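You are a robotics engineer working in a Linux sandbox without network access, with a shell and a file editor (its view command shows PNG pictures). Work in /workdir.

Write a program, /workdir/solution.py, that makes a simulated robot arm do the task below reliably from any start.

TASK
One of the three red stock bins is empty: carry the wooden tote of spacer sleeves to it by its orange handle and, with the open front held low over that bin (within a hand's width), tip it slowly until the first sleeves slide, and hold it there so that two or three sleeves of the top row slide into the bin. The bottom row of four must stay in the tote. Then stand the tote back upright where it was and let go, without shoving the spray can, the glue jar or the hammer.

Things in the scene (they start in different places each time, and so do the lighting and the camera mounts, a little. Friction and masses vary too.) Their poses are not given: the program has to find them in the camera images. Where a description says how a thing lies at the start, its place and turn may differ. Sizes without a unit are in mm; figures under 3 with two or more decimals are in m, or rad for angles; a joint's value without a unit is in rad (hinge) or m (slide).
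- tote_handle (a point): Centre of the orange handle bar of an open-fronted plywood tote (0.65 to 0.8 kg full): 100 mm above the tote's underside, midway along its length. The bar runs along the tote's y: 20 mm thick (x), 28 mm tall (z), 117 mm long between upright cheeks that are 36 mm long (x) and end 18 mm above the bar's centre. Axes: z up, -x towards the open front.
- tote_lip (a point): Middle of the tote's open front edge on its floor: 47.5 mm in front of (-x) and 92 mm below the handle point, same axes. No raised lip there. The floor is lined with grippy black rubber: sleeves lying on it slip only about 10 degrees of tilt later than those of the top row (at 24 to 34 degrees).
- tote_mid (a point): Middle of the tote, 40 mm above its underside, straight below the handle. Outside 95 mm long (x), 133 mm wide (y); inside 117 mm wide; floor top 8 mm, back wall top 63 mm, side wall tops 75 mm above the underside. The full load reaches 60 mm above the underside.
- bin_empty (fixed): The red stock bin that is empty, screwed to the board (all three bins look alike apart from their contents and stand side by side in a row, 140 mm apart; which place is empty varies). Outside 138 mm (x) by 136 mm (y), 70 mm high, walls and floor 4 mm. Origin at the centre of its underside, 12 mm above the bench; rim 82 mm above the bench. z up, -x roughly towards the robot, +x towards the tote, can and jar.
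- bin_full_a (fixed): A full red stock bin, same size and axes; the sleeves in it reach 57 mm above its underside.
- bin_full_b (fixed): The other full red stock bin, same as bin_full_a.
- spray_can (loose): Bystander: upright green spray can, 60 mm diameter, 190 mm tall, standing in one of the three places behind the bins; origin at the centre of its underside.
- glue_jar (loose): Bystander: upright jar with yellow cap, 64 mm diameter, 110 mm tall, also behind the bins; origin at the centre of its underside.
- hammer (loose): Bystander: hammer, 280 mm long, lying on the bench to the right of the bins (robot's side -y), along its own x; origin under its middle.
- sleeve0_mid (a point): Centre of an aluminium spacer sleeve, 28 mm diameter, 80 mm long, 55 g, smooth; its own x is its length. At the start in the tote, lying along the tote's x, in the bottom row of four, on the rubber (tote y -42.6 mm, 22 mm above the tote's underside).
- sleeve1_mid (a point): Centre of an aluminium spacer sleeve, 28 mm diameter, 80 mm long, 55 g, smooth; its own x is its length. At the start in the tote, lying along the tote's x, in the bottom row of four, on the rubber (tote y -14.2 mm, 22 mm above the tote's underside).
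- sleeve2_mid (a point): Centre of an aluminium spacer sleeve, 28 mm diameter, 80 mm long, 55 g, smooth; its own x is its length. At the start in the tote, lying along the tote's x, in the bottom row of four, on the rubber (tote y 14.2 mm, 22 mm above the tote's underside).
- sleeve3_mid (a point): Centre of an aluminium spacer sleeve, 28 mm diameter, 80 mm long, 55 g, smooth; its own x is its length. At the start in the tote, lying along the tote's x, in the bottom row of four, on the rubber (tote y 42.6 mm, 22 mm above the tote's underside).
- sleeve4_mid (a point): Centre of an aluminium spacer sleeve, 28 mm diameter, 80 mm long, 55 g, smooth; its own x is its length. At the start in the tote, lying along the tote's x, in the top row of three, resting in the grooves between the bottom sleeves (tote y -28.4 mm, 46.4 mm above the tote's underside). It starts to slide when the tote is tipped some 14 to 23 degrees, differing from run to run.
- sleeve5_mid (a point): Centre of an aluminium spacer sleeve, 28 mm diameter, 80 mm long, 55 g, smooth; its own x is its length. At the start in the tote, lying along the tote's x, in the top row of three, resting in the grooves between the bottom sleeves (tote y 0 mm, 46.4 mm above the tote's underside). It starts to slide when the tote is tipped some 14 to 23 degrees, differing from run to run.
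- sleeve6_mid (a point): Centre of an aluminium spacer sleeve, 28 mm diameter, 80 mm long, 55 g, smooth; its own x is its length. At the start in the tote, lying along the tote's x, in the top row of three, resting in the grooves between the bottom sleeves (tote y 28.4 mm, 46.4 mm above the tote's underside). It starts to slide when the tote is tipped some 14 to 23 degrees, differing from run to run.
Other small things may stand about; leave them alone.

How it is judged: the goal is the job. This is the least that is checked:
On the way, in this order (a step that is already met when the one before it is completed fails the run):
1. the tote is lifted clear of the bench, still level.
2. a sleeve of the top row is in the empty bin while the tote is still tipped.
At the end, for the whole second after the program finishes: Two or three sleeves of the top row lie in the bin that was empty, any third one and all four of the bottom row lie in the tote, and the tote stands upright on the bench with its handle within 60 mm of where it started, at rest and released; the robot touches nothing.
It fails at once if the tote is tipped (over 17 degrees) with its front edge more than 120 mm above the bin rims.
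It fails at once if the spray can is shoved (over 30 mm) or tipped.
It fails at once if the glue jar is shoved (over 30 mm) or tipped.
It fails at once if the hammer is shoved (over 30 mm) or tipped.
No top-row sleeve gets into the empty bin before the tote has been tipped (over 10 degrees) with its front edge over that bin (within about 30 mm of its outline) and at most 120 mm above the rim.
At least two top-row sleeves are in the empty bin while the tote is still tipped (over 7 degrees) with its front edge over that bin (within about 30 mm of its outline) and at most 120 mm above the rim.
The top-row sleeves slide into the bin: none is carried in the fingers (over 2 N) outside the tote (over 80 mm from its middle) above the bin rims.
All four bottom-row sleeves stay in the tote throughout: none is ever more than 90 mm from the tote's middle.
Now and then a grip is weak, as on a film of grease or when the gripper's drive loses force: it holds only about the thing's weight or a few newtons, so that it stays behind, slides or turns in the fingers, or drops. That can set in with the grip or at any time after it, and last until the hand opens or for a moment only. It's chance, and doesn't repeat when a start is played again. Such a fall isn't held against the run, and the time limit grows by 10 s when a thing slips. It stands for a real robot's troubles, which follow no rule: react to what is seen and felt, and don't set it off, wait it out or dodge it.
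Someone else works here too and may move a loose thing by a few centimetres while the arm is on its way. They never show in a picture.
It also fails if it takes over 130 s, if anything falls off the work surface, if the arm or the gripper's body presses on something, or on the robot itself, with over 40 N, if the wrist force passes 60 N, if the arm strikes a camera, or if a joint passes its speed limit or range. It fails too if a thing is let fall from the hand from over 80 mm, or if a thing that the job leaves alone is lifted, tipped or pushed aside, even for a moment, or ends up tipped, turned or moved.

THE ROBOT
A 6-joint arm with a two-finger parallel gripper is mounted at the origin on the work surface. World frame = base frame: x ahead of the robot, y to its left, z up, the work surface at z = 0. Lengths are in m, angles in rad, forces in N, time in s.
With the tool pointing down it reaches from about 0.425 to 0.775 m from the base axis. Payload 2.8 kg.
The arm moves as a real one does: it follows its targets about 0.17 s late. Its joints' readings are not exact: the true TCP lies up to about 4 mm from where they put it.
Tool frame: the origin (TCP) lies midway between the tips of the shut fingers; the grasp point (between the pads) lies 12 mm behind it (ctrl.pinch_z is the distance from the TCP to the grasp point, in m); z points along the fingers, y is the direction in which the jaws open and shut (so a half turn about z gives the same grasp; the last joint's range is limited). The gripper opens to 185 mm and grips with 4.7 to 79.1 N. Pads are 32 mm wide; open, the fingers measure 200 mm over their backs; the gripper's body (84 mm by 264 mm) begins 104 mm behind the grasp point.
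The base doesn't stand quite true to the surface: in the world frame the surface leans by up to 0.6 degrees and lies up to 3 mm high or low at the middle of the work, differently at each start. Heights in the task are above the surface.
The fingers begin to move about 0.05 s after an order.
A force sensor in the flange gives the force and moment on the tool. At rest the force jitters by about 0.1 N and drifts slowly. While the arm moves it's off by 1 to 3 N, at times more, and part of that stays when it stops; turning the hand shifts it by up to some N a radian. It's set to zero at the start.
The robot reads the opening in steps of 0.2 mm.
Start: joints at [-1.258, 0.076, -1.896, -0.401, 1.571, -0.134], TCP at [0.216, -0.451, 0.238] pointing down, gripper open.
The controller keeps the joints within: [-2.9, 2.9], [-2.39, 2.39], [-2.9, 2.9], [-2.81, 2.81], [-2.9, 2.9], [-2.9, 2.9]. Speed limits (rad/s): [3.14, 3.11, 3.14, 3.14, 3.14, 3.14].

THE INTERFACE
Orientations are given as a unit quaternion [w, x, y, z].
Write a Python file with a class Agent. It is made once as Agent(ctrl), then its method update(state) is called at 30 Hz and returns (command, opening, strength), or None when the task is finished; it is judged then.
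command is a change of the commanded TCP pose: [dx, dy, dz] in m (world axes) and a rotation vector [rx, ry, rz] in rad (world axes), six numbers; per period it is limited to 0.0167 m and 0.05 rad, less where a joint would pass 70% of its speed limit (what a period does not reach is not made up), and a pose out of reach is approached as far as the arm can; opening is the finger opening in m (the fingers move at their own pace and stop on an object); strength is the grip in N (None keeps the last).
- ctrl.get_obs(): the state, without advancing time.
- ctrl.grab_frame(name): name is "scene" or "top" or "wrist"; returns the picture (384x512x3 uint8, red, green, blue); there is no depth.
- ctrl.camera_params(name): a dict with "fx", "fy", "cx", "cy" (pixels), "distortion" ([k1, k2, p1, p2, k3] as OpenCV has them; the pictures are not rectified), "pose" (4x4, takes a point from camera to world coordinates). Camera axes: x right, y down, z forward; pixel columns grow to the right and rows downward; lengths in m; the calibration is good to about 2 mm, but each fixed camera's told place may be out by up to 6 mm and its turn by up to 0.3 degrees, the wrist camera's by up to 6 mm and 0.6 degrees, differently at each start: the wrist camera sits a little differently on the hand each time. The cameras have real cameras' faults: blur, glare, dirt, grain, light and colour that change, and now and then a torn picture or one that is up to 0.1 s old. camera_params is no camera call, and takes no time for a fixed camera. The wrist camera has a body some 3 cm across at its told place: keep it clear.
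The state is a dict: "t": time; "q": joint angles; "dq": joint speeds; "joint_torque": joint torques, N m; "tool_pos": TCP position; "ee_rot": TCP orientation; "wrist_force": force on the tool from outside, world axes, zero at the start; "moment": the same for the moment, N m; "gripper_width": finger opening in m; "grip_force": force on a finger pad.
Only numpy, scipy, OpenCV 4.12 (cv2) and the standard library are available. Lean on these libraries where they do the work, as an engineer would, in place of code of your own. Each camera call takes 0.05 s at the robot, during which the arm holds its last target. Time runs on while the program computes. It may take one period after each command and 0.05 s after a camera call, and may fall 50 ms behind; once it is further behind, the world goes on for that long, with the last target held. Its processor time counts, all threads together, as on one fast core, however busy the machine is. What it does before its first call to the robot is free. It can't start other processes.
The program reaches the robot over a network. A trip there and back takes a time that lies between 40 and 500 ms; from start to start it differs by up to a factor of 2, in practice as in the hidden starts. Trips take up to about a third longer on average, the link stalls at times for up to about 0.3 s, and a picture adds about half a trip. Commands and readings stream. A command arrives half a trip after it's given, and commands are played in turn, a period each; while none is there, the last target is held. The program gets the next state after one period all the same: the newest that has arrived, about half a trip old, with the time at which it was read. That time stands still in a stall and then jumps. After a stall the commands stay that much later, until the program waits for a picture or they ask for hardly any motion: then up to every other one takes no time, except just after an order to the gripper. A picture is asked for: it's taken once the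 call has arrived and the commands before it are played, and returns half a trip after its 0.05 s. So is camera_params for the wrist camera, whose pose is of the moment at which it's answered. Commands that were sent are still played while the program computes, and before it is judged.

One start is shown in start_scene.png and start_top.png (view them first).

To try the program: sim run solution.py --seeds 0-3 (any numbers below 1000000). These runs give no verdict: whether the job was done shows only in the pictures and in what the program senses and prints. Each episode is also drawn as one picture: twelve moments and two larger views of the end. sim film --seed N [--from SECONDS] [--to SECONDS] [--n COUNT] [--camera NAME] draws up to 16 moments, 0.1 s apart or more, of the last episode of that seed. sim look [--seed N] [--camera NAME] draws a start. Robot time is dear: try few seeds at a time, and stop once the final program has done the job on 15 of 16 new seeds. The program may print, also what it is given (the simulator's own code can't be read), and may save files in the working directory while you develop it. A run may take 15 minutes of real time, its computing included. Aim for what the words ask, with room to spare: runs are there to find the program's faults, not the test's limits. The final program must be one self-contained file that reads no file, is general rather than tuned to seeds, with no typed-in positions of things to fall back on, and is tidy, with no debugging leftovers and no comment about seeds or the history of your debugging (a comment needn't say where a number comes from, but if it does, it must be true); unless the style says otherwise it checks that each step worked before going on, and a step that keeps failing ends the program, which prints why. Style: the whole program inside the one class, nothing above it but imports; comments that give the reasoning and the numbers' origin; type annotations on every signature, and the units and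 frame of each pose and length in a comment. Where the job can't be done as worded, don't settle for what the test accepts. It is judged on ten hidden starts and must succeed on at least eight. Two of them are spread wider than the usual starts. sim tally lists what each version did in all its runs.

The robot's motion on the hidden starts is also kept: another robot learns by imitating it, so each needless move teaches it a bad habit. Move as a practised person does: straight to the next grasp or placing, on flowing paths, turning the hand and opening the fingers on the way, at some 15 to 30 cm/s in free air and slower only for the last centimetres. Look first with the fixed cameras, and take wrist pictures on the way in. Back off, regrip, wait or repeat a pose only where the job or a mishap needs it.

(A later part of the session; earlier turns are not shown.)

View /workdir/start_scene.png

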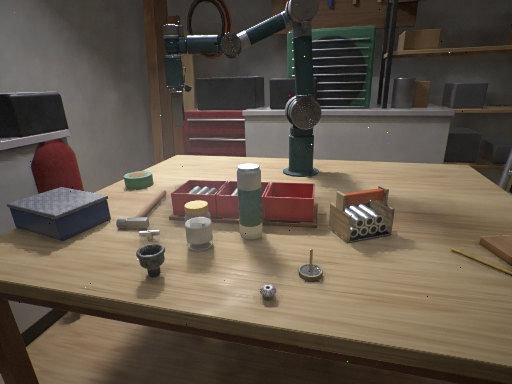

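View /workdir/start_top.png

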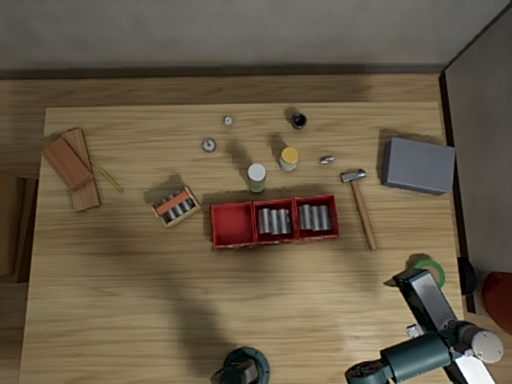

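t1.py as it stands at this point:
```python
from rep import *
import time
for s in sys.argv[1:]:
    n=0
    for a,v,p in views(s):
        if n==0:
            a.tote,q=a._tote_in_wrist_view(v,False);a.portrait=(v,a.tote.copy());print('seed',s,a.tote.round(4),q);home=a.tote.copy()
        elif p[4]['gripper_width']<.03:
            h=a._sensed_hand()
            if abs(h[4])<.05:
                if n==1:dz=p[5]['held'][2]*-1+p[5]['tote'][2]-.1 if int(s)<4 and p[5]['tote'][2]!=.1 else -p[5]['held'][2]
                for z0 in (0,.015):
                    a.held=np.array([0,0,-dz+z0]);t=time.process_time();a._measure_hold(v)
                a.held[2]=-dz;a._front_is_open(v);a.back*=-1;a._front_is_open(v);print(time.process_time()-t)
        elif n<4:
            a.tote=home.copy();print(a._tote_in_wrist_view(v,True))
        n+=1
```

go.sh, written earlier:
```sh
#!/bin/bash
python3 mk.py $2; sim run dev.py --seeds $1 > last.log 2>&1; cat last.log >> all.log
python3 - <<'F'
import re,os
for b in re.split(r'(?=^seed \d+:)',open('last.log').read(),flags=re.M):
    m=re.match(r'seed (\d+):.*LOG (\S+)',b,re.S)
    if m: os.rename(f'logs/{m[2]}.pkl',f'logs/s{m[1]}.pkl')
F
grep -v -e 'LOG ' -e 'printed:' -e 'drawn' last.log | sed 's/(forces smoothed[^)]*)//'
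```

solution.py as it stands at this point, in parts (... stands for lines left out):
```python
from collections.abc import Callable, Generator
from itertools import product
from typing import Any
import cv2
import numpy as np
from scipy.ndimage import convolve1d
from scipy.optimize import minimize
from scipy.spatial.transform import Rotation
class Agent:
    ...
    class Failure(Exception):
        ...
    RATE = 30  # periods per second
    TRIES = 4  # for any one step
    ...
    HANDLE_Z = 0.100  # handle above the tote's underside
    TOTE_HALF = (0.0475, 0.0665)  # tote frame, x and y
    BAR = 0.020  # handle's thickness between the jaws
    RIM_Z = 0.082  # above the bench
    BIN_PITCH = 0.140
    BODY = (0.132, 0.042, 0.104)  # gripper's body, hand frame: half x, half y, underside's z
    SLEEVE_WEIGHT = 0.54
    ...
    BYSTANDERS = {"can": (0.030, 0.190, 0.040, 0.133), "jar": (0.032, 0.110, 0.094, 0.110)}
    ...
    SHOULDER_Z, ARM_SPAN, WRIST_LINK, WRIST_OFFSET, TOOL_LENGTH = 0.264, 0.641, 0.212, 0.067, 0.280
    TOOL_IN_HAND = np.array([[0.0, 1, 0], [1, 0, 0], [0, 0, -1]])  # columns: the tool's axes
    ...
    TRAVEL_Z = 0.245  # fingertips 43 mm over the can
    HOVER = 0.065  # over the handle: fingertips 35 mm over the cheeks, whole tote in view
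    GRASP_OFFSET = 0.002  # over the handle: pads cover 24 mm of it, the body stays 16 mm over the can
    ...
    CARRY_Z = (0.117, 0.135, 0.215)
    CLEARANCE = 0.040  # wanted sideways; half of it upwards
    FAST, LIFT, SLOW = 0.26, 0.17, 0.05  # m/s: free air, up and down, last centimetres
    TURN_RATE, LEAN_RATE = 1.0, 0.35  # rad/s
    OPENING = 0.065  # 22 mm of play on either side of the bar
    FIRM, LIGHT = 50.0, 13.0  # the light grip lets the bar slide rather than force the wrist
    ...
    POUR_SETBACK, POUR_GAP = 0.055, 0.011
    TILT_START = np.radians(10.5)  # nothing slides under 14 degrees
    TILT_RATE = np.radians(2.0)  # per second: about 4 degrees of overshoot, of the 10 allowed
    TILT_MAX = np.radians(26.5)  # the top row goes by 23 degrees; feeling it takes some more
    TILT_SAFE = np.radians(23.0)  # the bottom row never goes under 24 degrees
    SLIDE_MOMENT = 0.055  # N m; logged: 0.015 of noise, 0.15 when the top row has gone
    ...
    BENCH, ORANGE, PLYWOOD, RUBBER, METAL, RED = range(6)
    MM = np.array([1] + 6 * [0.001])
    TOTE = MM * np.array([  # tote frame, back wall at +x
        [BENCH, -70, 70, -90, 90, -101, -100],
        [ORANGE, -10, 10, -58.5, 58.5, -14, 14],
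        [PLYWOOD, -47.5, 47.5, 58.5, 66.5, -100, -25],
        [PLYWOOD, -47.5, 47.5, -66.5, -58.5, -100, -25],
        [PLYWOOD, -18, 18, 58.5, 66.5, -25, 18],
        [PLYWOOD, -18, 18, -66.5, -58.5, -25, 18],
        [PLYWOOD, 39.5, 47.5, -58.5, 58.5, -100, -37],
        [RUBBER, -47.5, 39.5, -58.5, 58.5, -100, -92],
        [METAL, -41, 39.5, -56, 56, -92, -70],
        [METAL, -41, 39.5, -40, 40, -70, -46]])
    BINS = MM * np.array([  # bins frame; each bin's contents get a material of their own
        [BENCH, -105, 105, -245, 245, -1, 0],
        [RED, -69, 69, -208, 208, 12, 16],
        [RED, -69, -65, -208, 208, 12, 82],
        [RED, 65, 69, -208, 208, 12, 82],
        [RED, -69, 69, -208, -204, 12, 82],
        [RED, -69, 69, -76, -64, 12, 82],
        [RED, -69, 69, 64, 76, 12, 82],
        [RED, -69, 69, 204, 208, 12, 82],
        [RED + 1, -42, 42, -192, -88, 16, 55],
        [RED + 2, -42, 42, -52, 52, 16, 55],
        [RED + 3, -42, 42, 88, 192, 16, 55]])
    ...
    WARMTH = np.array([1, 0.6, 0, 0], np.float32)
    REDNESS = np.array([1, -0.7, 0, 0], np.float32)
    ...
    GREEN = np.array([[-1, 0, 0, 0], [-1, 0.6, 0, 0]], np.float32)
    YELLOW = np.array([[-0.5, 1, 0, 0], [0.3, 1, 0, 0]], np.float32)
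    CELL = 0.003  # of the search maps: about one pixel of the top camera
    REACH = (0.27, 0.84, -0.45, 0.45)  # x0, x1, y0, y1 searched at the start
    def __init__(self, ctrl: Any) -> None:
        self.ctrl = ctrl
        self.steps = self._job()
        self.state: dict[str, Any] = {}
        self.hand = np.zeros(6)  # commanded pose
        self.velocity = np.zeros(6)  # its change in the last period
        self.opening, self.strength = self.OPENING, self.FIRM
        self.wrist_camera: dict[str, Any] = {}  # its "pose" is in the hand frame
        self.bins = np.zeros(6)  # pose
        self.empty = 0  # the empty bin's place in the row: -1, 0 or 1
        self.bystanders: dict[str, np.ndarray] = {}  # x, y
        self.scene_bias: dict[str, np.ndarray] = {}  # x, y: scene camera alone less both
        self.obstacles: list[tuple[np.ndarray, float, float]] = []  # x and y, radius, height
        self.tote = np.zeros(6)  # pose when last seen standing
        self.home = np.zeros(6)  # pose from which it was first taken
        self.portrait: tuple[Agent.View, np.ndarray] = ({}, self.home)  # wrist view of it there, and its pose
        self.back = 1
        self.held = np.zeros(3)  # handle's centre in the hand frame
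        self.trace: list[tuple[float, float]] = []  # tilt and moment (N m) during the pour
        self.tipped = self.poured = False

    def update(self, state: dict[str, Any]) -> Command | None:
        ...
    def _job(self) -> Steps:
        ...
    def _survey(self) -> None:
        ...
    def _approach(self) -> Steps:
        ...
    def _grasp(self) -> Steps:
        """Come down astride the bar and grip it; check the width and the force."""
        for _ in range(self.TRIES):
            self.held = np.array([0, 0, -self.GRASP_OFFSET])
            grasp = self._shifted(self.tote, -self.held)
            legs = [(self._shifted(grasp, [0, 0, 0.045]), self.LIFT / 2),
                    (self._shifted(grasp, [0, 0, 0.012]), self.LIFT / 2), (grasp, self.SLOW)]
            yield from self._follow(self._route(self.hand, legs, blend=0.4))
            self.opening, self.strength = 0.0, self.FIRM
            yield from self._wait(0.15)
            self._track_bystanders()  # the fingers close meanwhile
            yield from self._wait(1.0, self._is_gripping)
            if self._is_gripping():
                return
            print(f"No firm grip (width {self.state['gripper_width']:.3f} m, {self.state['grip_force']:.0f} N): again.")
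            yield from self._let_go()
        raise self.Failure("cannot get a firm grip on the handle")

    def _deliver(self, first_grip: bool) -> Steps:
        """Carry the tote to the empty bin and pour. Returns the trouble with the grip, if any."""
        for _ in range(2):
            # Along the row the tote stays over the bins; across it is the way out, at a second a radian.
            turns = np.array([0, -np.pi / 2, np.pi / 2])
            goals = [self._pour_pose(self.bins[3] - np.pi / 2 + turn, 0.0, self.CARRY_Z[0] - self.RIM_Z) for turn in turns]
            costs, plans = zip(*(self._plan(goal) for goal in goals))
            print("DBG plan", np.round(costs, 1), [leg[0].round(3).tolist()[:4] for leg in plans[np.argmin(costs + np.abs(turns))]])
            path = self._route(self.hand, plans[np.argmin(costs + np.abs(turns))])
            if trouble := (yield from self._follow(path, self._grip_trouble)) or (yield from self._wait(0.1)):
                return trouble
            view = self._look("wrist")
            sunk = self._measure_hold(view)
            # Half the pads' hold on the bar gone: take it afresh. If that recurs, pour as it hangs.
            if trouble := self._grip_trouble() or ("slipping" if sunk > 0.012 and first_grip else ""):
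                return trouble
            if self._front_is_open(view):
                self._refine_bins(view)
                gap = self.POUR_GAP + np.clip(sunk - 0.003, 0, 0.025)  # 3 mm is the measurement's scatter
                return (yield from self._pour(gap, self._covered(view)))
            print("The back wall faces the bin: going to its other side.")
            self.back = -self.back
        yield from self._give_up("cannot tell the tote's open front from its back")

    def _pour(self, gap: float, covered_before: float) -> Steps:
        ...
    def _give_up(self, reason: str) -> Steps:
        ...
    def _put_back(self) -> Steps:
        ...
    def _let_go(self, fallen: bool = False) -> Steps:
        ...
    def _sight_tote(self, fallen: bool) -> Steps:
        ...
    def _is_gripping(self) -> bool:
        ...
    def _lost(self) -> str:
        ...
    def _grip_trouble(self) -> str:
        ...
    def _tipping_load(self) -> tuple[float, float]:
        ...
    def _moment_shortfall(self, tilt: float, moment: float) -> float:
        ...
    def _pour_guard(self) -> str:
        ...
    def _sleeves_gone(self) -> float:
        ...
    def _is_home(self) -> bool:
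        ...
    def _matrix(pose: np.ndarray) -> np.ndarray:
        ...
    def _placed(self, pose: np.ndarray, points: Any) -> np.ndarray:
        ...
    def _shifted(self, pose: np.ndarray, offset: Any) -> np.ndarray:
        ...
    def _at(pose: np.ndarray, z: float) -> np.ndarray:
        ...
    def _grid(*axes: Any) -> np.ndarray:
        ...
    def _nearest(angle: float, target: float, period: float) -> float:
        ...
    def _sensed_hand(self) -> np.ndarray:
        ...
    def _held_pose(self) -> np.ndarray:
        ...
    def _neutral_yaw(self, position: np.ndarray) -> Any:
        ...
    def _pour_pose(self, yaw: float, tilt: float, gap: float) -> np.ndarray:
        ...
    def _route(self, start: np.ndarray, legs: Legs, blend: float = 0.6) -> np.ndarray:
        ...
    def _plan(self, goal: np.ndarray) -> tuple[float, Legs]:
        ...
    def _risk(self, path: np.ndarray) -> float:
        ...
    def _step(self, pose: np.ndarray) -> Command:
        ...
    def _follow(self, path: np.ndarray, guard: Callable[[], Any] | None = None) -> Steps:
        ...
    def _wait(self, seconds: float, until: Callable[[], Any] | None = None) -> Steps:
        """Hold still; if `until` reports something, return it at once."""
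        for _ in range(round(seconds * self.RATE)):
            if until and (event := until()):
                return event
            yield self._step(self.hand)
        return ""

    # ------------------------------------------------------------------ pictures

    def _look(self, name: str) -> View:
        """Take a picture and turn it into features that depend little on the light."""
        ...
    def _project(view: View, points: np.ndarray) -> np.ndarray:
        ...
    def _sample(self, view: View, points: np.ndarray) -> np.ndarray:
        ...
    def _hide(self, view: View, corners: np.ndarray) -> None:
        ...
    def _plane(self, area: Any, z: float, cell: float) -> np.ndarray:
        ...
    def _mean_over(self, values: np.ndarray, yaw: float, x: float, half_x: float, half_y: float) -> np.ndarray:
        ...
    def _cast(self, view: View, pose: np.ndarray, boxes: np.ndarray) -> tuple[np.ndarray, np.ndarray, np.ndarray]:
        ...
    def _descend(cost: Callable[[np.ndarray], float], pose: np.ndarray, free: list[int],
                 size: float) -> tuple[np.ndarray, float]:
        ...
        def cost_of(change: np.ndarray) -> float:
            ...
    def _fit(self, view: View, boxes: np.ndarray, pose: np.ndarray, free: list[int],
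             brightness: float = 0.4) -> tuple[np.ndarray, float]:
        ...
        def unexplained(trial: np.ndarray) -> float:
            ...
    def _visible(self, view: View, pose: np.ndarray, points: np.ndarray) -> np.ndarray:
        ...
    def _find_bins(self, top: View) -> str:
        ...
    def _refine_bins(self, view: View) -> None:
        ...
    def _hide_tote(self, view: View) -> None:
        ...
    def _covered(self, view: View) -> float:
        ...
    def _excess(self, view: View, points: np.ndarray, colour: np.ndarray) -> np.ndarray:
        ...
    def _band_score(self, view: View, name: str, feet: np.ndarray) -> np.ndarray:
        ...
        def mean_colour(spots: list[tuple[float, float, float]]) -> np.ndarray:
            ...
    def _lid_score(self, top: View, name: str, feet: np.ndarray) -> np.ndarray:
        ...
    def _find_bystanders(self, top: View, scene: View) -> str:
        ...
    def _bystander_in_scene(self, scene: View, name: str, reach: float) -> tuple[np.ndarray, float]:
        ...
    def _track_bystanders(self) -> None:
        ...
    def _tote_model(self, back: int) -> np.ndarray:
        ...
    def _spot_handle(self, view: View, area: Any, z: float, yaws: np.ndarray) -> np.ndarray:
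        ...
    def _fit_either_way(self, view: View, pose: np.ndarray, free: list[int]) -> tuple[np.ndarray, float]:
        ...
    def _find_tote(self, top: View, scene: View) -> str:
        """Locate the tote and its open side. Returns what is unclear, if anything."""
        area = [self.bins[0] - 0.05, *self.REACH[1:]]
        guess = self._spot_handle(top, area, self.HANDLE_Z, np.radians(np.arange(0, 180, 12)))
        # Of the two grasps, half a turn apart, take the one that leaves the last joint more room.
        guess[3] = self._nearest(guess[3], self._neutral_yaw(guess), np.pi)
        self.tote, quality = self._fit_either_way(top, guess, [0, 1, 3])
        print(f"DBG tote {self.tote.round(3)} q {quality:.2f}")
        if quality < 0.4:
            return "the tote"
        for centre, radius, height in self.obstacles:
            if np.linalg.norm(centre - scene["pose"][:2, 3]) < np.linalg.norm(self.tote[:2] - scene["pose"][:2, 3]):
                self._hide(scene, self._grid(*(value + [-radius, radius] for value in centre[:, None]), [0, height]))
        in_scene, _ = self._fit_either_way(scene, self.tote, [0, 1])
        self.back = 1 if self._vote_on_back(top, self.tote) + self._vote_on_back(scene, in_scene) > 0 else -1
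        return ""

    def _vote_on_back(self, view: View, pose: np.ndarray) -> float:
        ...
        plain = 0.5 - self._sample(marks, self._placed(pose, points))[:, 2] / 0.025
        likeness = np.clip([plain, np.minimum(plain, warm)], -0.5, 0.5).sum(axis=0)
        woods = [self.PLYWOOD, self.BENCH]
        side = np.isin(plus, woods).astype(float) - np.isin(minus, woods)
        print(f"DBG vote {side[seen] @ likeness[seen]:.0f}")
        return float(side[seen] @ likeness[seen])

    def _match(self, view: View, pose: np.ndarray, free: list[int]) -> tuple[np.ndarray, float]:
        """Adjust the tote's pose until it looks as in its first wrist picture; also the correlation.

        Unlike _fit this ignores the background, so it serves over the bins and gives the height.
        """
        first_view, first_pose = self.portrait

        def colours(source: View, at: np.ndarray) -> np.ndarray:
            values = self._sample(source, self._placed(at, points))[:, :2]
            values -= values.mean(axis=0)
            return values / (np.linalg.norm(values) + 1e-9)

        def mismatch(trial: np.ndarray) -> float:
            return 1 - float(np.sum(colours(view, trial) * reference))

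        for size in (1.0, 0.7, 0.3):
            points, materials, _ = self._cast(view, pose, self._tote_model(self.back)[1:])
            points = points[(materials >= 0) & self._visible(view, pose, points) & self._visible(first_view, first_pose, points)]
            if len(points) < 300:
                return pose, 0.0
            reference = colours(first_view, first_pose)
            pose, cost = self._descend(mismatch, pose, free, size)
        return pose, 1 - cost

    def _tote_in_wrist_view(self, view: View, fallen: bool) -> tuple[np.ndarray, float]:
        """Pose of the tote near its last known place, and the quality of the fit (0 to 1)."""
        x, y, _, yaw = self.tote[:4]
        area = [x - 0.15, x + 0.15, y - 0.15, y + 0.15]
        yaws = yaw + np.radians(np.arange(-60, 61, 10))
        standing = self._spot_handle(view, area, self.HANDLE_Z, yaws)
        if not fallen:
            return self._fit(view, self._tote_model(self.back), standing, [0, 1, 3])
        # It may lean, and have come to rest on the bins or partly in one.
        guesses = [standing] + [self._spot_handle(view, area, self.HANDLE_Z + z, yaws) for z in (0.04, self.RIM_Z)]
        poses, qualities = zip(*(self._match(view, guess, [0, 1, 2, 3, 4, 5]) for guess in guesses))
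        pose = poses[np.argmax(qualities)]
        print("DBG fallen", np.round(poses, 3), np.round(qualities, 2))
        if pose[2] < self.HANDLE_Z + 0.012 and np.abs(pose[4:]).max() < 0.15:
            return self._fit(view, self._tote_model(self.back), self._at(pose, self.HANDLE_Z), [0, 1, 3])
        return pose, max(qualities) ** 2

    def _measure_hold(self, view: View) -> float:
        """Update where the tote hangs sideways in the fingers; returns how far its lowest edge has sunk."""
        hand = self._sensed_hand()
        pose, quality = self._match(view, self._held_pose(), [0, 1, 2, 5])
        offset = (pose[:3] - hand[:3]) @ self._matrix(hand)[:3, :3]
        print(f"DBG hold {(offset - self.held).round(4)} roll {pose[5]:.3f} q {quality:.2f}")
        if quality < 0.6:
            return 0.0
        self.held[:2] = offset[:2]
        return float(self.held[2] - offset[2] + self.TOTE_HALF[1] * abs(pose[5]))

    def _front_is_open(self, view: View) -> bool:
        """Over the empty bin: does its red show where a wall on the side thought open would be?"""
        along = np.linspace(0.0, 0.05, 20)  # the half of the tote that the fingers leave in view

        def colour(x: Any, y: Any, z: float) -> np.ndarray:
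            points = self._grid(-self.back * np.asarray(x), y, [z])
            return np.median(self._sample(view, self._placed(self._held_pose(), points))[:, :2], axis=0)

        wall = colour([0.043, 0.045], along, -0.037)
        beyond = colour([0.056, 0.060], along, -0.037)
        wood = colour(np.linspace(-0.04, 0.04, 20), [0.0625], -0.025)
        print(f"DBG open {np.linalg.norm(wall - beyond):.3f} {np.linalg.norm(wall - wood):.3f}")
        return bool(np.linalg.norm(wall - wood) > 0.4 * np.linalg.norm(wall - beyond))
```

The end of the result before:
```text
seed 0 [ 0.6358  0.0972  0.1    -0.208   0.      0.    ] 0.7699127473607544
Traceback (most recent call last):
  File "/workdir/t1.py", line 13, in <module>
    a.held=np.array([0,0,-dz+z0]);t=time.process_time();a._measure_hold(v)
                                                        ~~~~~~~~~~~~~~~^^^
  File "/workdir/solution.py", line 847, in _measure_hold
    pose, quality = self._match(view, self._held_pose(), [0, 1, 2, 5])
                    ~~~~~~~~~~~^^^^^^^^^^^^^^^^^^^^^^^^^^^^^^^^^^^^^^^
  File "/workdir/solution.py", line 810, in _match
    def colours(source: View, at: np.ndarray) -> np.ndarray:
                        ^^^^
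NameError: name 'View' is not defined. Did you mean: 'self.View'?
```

```bash
cd /workdir; sed -i 's/def colours(source: View,/def colours(source: Agent.View,/' solution.py; wc solution.py; OMP_NUM_THREADS=1 python3 t1.py 0 1 2 3
```

```text
  867  6163 50488 solution.py
seed 0 [ 0.6358  0.0972  0.1    -0.208   0.      0.    ] 0.7699127473607544
DBG hold [ 0.003  -0.001  -0.0174] roll 0.001 q 0.86
DBG hold [ 0.0029 -0.0012 -0.0339] roll 0.003 q 0.86
DBG open 0.020 0.122
DBG open 0.163 0.009
0.16268380700000007
DBG fallen [[ 0.639  0.099  0.108 -0.207 -0.032  0.019]
 [ 0.639  0.099  0.108 -0.208 -0.033  0.02 ]
 [ 0.548  0.117  0.167 -1.515 -0.332 -0.049]] [0.96 0.96 0.59]
(array([ 0.63802304,  0.09709788,  0.1       , -0.20819144,  0.        ,  0.        ]), np.float64(0.7331630534727265))
DBG hold [ 0.003  -0.0026 -0.0317] roll -0.002 q 0.85
DBG hold [ 0.003  -0.0025 -0.0449] roll -0.004 q 0.85
DBG open 0.022 0.122
DBG open 0.145 0.007
0.16366684300000012
DBG hold [ 0.0032 -0.0022 -0.0354] roll -0.003 q 0.85
DBG hold [ 0.0031 -0.0017 -0.0451] roll -0.005 q 0.86
DBG open 0.023 0.127
DBG open 0.150 0.007
0.17885589400000024
DBG hold [ 0.003  -0.003  -0.0345] roll -0.004 q 0.85
DBG hold [ 0.003  -0.0024 -0.0457] roll -0.006 q 0.85
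DBG open 0.020 0.121
DBG open 0.109 0.009
0.18440697799999972
seed 1 [ 0.6166  0.064   0.1    -2.4749  0.      0.    ] 0.8713482712824309
DBG hold [-0.003  -0.0005 -0.0085] roll -0.012 q 0.91
DBG hold [-0.003  -0.0005 -0.0234] roll -0.012 q 0.91
DBG open 0.020 0.175
DBG open 0.009 0.011
0.1281215289999995
DBG fallen [[ 0.62   0.066  0.105 -2.473  0.009  0.021]
 [ 0.62   0.066  0.104 -2.473  0.008  0.021]
 [ 0.574 -0.038  0.195 -3.07  -0.537  0.345]] [0.97 0.97 0.57]
(array([ 0.61932513,  0.06733522,  0.1       , -2.46830544,  0.        ,  0.        ]), np.float64(0.8893009957498595))
seed 2 [ 0.6024 -0.2507  0.1    -2.4676  0.      0.    ] 0.8427760459091077
DBG hold [ 0.0009  0.0281 -0.0444] roll -0.436 q 0.80
DBG hold [ 0.0009  0.028  -0.0433] roll -0.414 q 0.78
DBG open 0.005 0.111
DBG open 0.003 0.006
0.17977910100000027
DBG fallen [[ 0.6   -0.253  0.101 -2.466  0.01   0.01 ]
 [ 0.601 -0.253  0.102 -2.468  0.009  0.01 ]
 [ 0.603 -0.258  0.136 -2.462 -0.002  0.104]] [0.97 0.97 0.91]
(array([ 0.60060627, -0.252956  ,  0.1       , -2.46550058,  0.        ,  0.        ]), np.float64(0.8541413839068359))
seed 3 [ 0.6127  0.003   0.1    -1.8938  0.      0.    ] 0.9010411665982077
DBG hold [ 0.0013  0.0003 -0.0063] roll -0.009 q 0.95
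DBG hold [ 0.0012  0.0005 -0.0205] roll -0.008 q 0.95
DBG open 0.002 0.187
DBG open 0.004 0.004
0.14066205600000004
DBG fallen [[ 0.613  0.001  0.104 -1.891 -0.016  0.006]
 [ 0.613  0.001  0.104 -1.891 -0.015  0.006]
 [ 0.571 -0.098  0.18  -3.055 -0.582  0.523]] [0.99 0.99 0.62]
(array([ 0.61266356,  0.00186062,  0.1       , -1.88983728,  0.        ,  0.        ]), np.float64(0.9047098114632977))
```

```bash
cd /workdir; cat > ed.py <<'E'
s=open('solution.py').read()
def cut(a,b,new):
    global s
    i=s.index(a);j=s.index(b,i) if b else len(s);s=s[:i]+new+s[j:]
def rep(a,b):
    global s
    assert s.count(a)==1,(a,s.count(a));s=s.replace(a,b)
def save(): open('solution.py','w').write(s)
E
python3 - <<'E'
exec(open('ed.py').read())
rep('''            yield from self._wait(0.15)
            self._track_bystanders()  # the fingers close meanwhile
            yield from self._wait(1.0, self._is_gripping)
            if self._is_gripping():
                return
''','''            yield self._step(self.hand)
            self._track_bystanders()  # the fingers close meanwhile
            yield from self._wait(1.0, self._is_gripping)
            if self._is_gripping():
                self._record_hold(self._look("wrist"))
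                return
''')
rep("def _match(self, view: View, pose","def _match(self, view: View, known: tuple[View, np.ndarray], pose")
rep("first_view, first_pose = self.portrait","first_view, first_pose = known")
rep("self._match(view, guess,","self._match(view, self.portrait, guess,")
cut("    def _measure_hold","    def _front_is_open",'''    def _record_hold(self, view: View) -> None:
        """Keep a picture of the fresh grip, and note where this camera sees the tote in the hand."""
        hand = self._sensed_hand()
        pose, quality = self._match(view, self.portrait, self._held_pose(), [0, 1])
        offset = (pose[:3] - hand[:3]) @ self._matrix(hand)[:3, :2]
        print(f"DBG record {offset.round(4)} q {quality:.2f}")
        if quality > 0.6 and np.abs(offset).max() < 0.012:
            self.held[:2] = offset
        self.grip_portrait = (view, self._held_pose())

    def _sunk(self, view: View) -> float:
        """How far the level tote's lowest edge has come down since the grip, by sliding or turning."""
        expected = self._held_pose()
        pose, quality = self._match(view, self.grip_portrait, expected, [2, 5])
        print(f"DBG hold {(pose - expected).round(4)} q {quality:.2f}")
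        return float(expected[2] - pose[2] + self.TOTE_HALF[1] * abs(pose[5] - expected[5])) if quality > 0.6 else 0.0

''')
rep("self._measure_hold(view)","self._sunk(view)")
rep("        self.back = 1\n","        self.grip_portrait = self.portrait  # the same, freshly gripped\n        self.back = 1\n")
save()
E
./go.sh 6-9 | grep -v -e 'DBG can' -e 'DBG jar' -e 'DBG bins'; ./go.sh 0-0 | grep -v -e 'DBG can' -e 'DBG jar' -e 'DBG bins'
```

```text
seed 6: ran (30.37 s, 0.67 s of it while the program computed)
  peaks : {'wrist_N': 10.23, 'joint_speed': 0.25}
    DBG tote [ 0.676  0.161  0.1   -0.044  0.     0.   ] q 0.64
    DBG vote 185
    DBG vote 309
    DBG sight [ 0.6767  0.1623  0.1    -0.007   0.      0.    ] q 0.84 d [0.0006 0.0014 0.     0.0373 0.     0.    ]
    DBG track can [ 0.001 -0.002] 0.059
    DBG track jar [ 0.004 -0.002] 0.083
    DBG record [0.0025 0.0012] q 0.91
    DBG plan [4.4 4.9 4. ] [[0.677, 0.162, 0.317, -0.007], [0.575, -0.08, 0.317, -0.802], [0.473, -0.323, 0.317, -1.597], [0.473, -0.323, 0.219, -1.597]]
    DBG hold [ 0.      0.     -0.0008  0.      0.     -0.0175] q 0.93
    DBG open 0.022 0.138
    DBG refine [-0.0033  0.0065  0.    ] 0.001 q 0.77
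    DBG track can [-0.002  0.001] 0.061
    DBG track jar [ 0.007 -0.002] 0.081
    Held at 23.7 degrees: about 2.6 sleeves lighter, 32% of the bin's floor covered (before: 0%).
    DBG sight [ 0.6777  0.1612  0.1    -0.001   0.      0.    ] q 0.83 d [ 0.0009 -0.0012  0.001   0.0059  0.      0.    ]
    Done: sleeves poured, tote back in its place.
seed 7: ran (25.52 s, 0.45 s of it while the program computed)
  peaks : {'wrist_N': 9.09, 'joint_speed': 0.4}
    DBG tote [ 0.671  0.001  0.1   -0.248  0.     0.   ] q 0.62
    DBG vote -2
    DBG vote -224
    DBG sight [ 0.6697  0.      0.1    -0.2643  0.      0.    ] q 0.86 d [-0.0015 -0.0006  0.     -0.0163  0.      0.    ]
    DBG track can [-0.002  0.001] 0.088
    DBG track jar [0.001 0.001] 0.097
    DBG record [-0.0005  0.0011] q 0.98
    DBG plan [2.6 4.2 2.4] [[0.67, 0.0, 0.219, -0.264], [0.589, 0.091, 0.219, -0.951], [0.508, 0.183, 0.219, -1.637], [0.508, 0.183, 0.219, -1.637]]
    DBG hold [ 0.      0.     -0.0034  0.      0.     -0.0084] q 0.94
    DBG open 0.025 0.183
    DBG refine [-0.0031  0.006   0.    ] -0.007 q 0.84
    DBG track can [-0.002  0.001] 0.086
    DBG track jar [0.001 0.001] 0.097
    Held at 19.6 degrees: about 2.8 sleeves lighter, 54% of the bin's floor covered (before: 0%).
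    DBG sight [ 0.6708 -0.0019  0.1    -0.2566  0.      0.    ] q 0.87 d [ 0.0011 -0.0019  0.001   0.0076  0.      0.    ]
    Done: sleeves poured, tote back in its place.
seed 8: ran (23.9 s, 0.79 s of it while the program computed)
  peaks : {'wrist_N': 9.67, 'joint_speed': 0.3}
    DBG tote [ 0.667 -0.092  0.1   -1.591  0.     0.   ] q 0.68
    DBG vote 61
    DBG vote 97
    DBG sight [ 0.667  -0.0891  0.1    -1.5865  0.      0.    ] q 0.88 d [-0.0002  0.0032  0.      0.0044  0.      0.    ]
    DBG track can [0.001 0.001] 0.057
    DBG track jar [ 0.001 -0.002] 0.060
    DBG record [-0.0001  0.0006] q 0.99
    DBG plan [2.3 3.6 2.9] [[0.667, -0.089, 0.219, -1.587], [0.547, -0.094, 0.219, -1.546], [0.458, -0.174, 0.219, -1.506], [0.458, -0.174, 0.219, -1.506]]
    DBG hold [ 0.      0.     -0.0052  0.      0.     -0.0303] q 0.97
    DBG open 0.012 0.181
    DBG refine [-0.0042  0.0004  0.    ] 0.002 q 0.80
    DBG track can [0.001 0.001] 0.065
    DBG track jar [-0.005  0.013] 0.068
    Held at 20.8 degrees: about 2.9 sleeves lighter, 26% of the bin's floor covered (before: 0%).
    DBG sight [ 0.6665 -0.0898  0.1    -1.5915  0.      0.    ] q 0.88 d [-0.0006 -0.0007  0.001  -0.005   0.      0.    ]
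    Done: sleeves poured, tote back in its place.
seed 9: ran (25.73 s, 0.59 s of it while the program computed)
  peaks : {'wrist_N': 9.75, 'joint_speed': 0.2}
    DBG tote [ 0.579 -0.246  0.1   -1.366  0.     0.   ] q 0.69
    DBG vote -21
    DBG vote -76
    DBG sight [ 0.5726 -0.249   0.1    -1.3469  0.      0.    ] q 0.87 d [-0.0059 -0.0029  0.      0.0187  0.      0.    ]
    DBG track can [-0.002 -0.002] 0.077
    DBG track jar [-0.002 -0.005] 0.056
    DBG record [0.0032 0.0001] q 0.91
    DBG plan [2.3 3.  2.9] [[0.573, -0.249, 0.219, -1.347], [0.523, -0.119, 0.219, -1.427], [0.473, 0.011, 0.219, -1.507], [0.473, 0.011, 0.219, -1.507]]
    DBG hold [ 0.      0.     -0.0033  0.      0.     -0.0094] q 0.95
    DBG open 0.001 0.117
    DBG refine [-0.0071 -0.0024  0.    ] 0.001 q 0.61
    DBG track can [ 0.001 -0.002] 0.076
    DBG track jar [-0.002 -0.008] 0.057
    Held at 21.0 degrees: about 3.0 sleeves lighter, 10% of the bin's floor covered (before: 2%).
    DBG sight [ 0.573  -0.2503  0.1    -1.3446  0.      0.    ] q 0.88 d [ 0.0003 -0.0013  0.001   0.0023  0.      0.    ]
    Done: sleeves poured, tote back in its place.
4 run
seed 0: ran (23.59 s, 0.49 s of it while the program computed)
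  peaks : {'wrist_N': 9.3, 'joint_speed': 0.21}
    DBG tote [ 0.642  0.104  0.1   -0.236  0.     0.   ] q 0.59
    DBG vote 134
    DBG vote 172
    DBG sight [ 0.6356  0.0965  0.1    -0.2079  0.      0.    ] q 0.77 d [-0.0069 -0.0076  0.      0.0282  0.      0.    ]
    DBG track can [0.001 0.001] 0.060
    DBG track jar [ 0.004 -0.002] 0.097
    DBG record [0.0029 0.0007] q 0.94
    DBG plan [3.4 5.8 2.9] [[0.636, 0.097, 0.219, -0.208], [0.532, -0.059, 0.219, -0.949], [0.428, -0.215, 0.219, -1.69], [0.428, -0.215, 0.219, -1.69]]
    DBG hold [ 0.      0.     -0.0081  0.      0.     -0.0201] q 0.88
    DBG open 0.018 0.130
    DBG refine [-0.0104 -0.0045  0.    ] 0.007 q 0.68
    DBG track can [0.001 0.001] 0.049
    DBG track jar [0.001 0.001] 0.101
    Held at 16.8 degrees: about 2.9 sleeves lighter, 31% of the bin's floor covered (before: 0%).
    DBG sight [ 0.6361  0.0965  0.1    -0.2066  0.      0.    ] q 0.72 d [ 0.0006 -0.0001  0.001   0.0013  0.      0.    ]
    Done: sleeves poured, tote back in its place.
1 run
```

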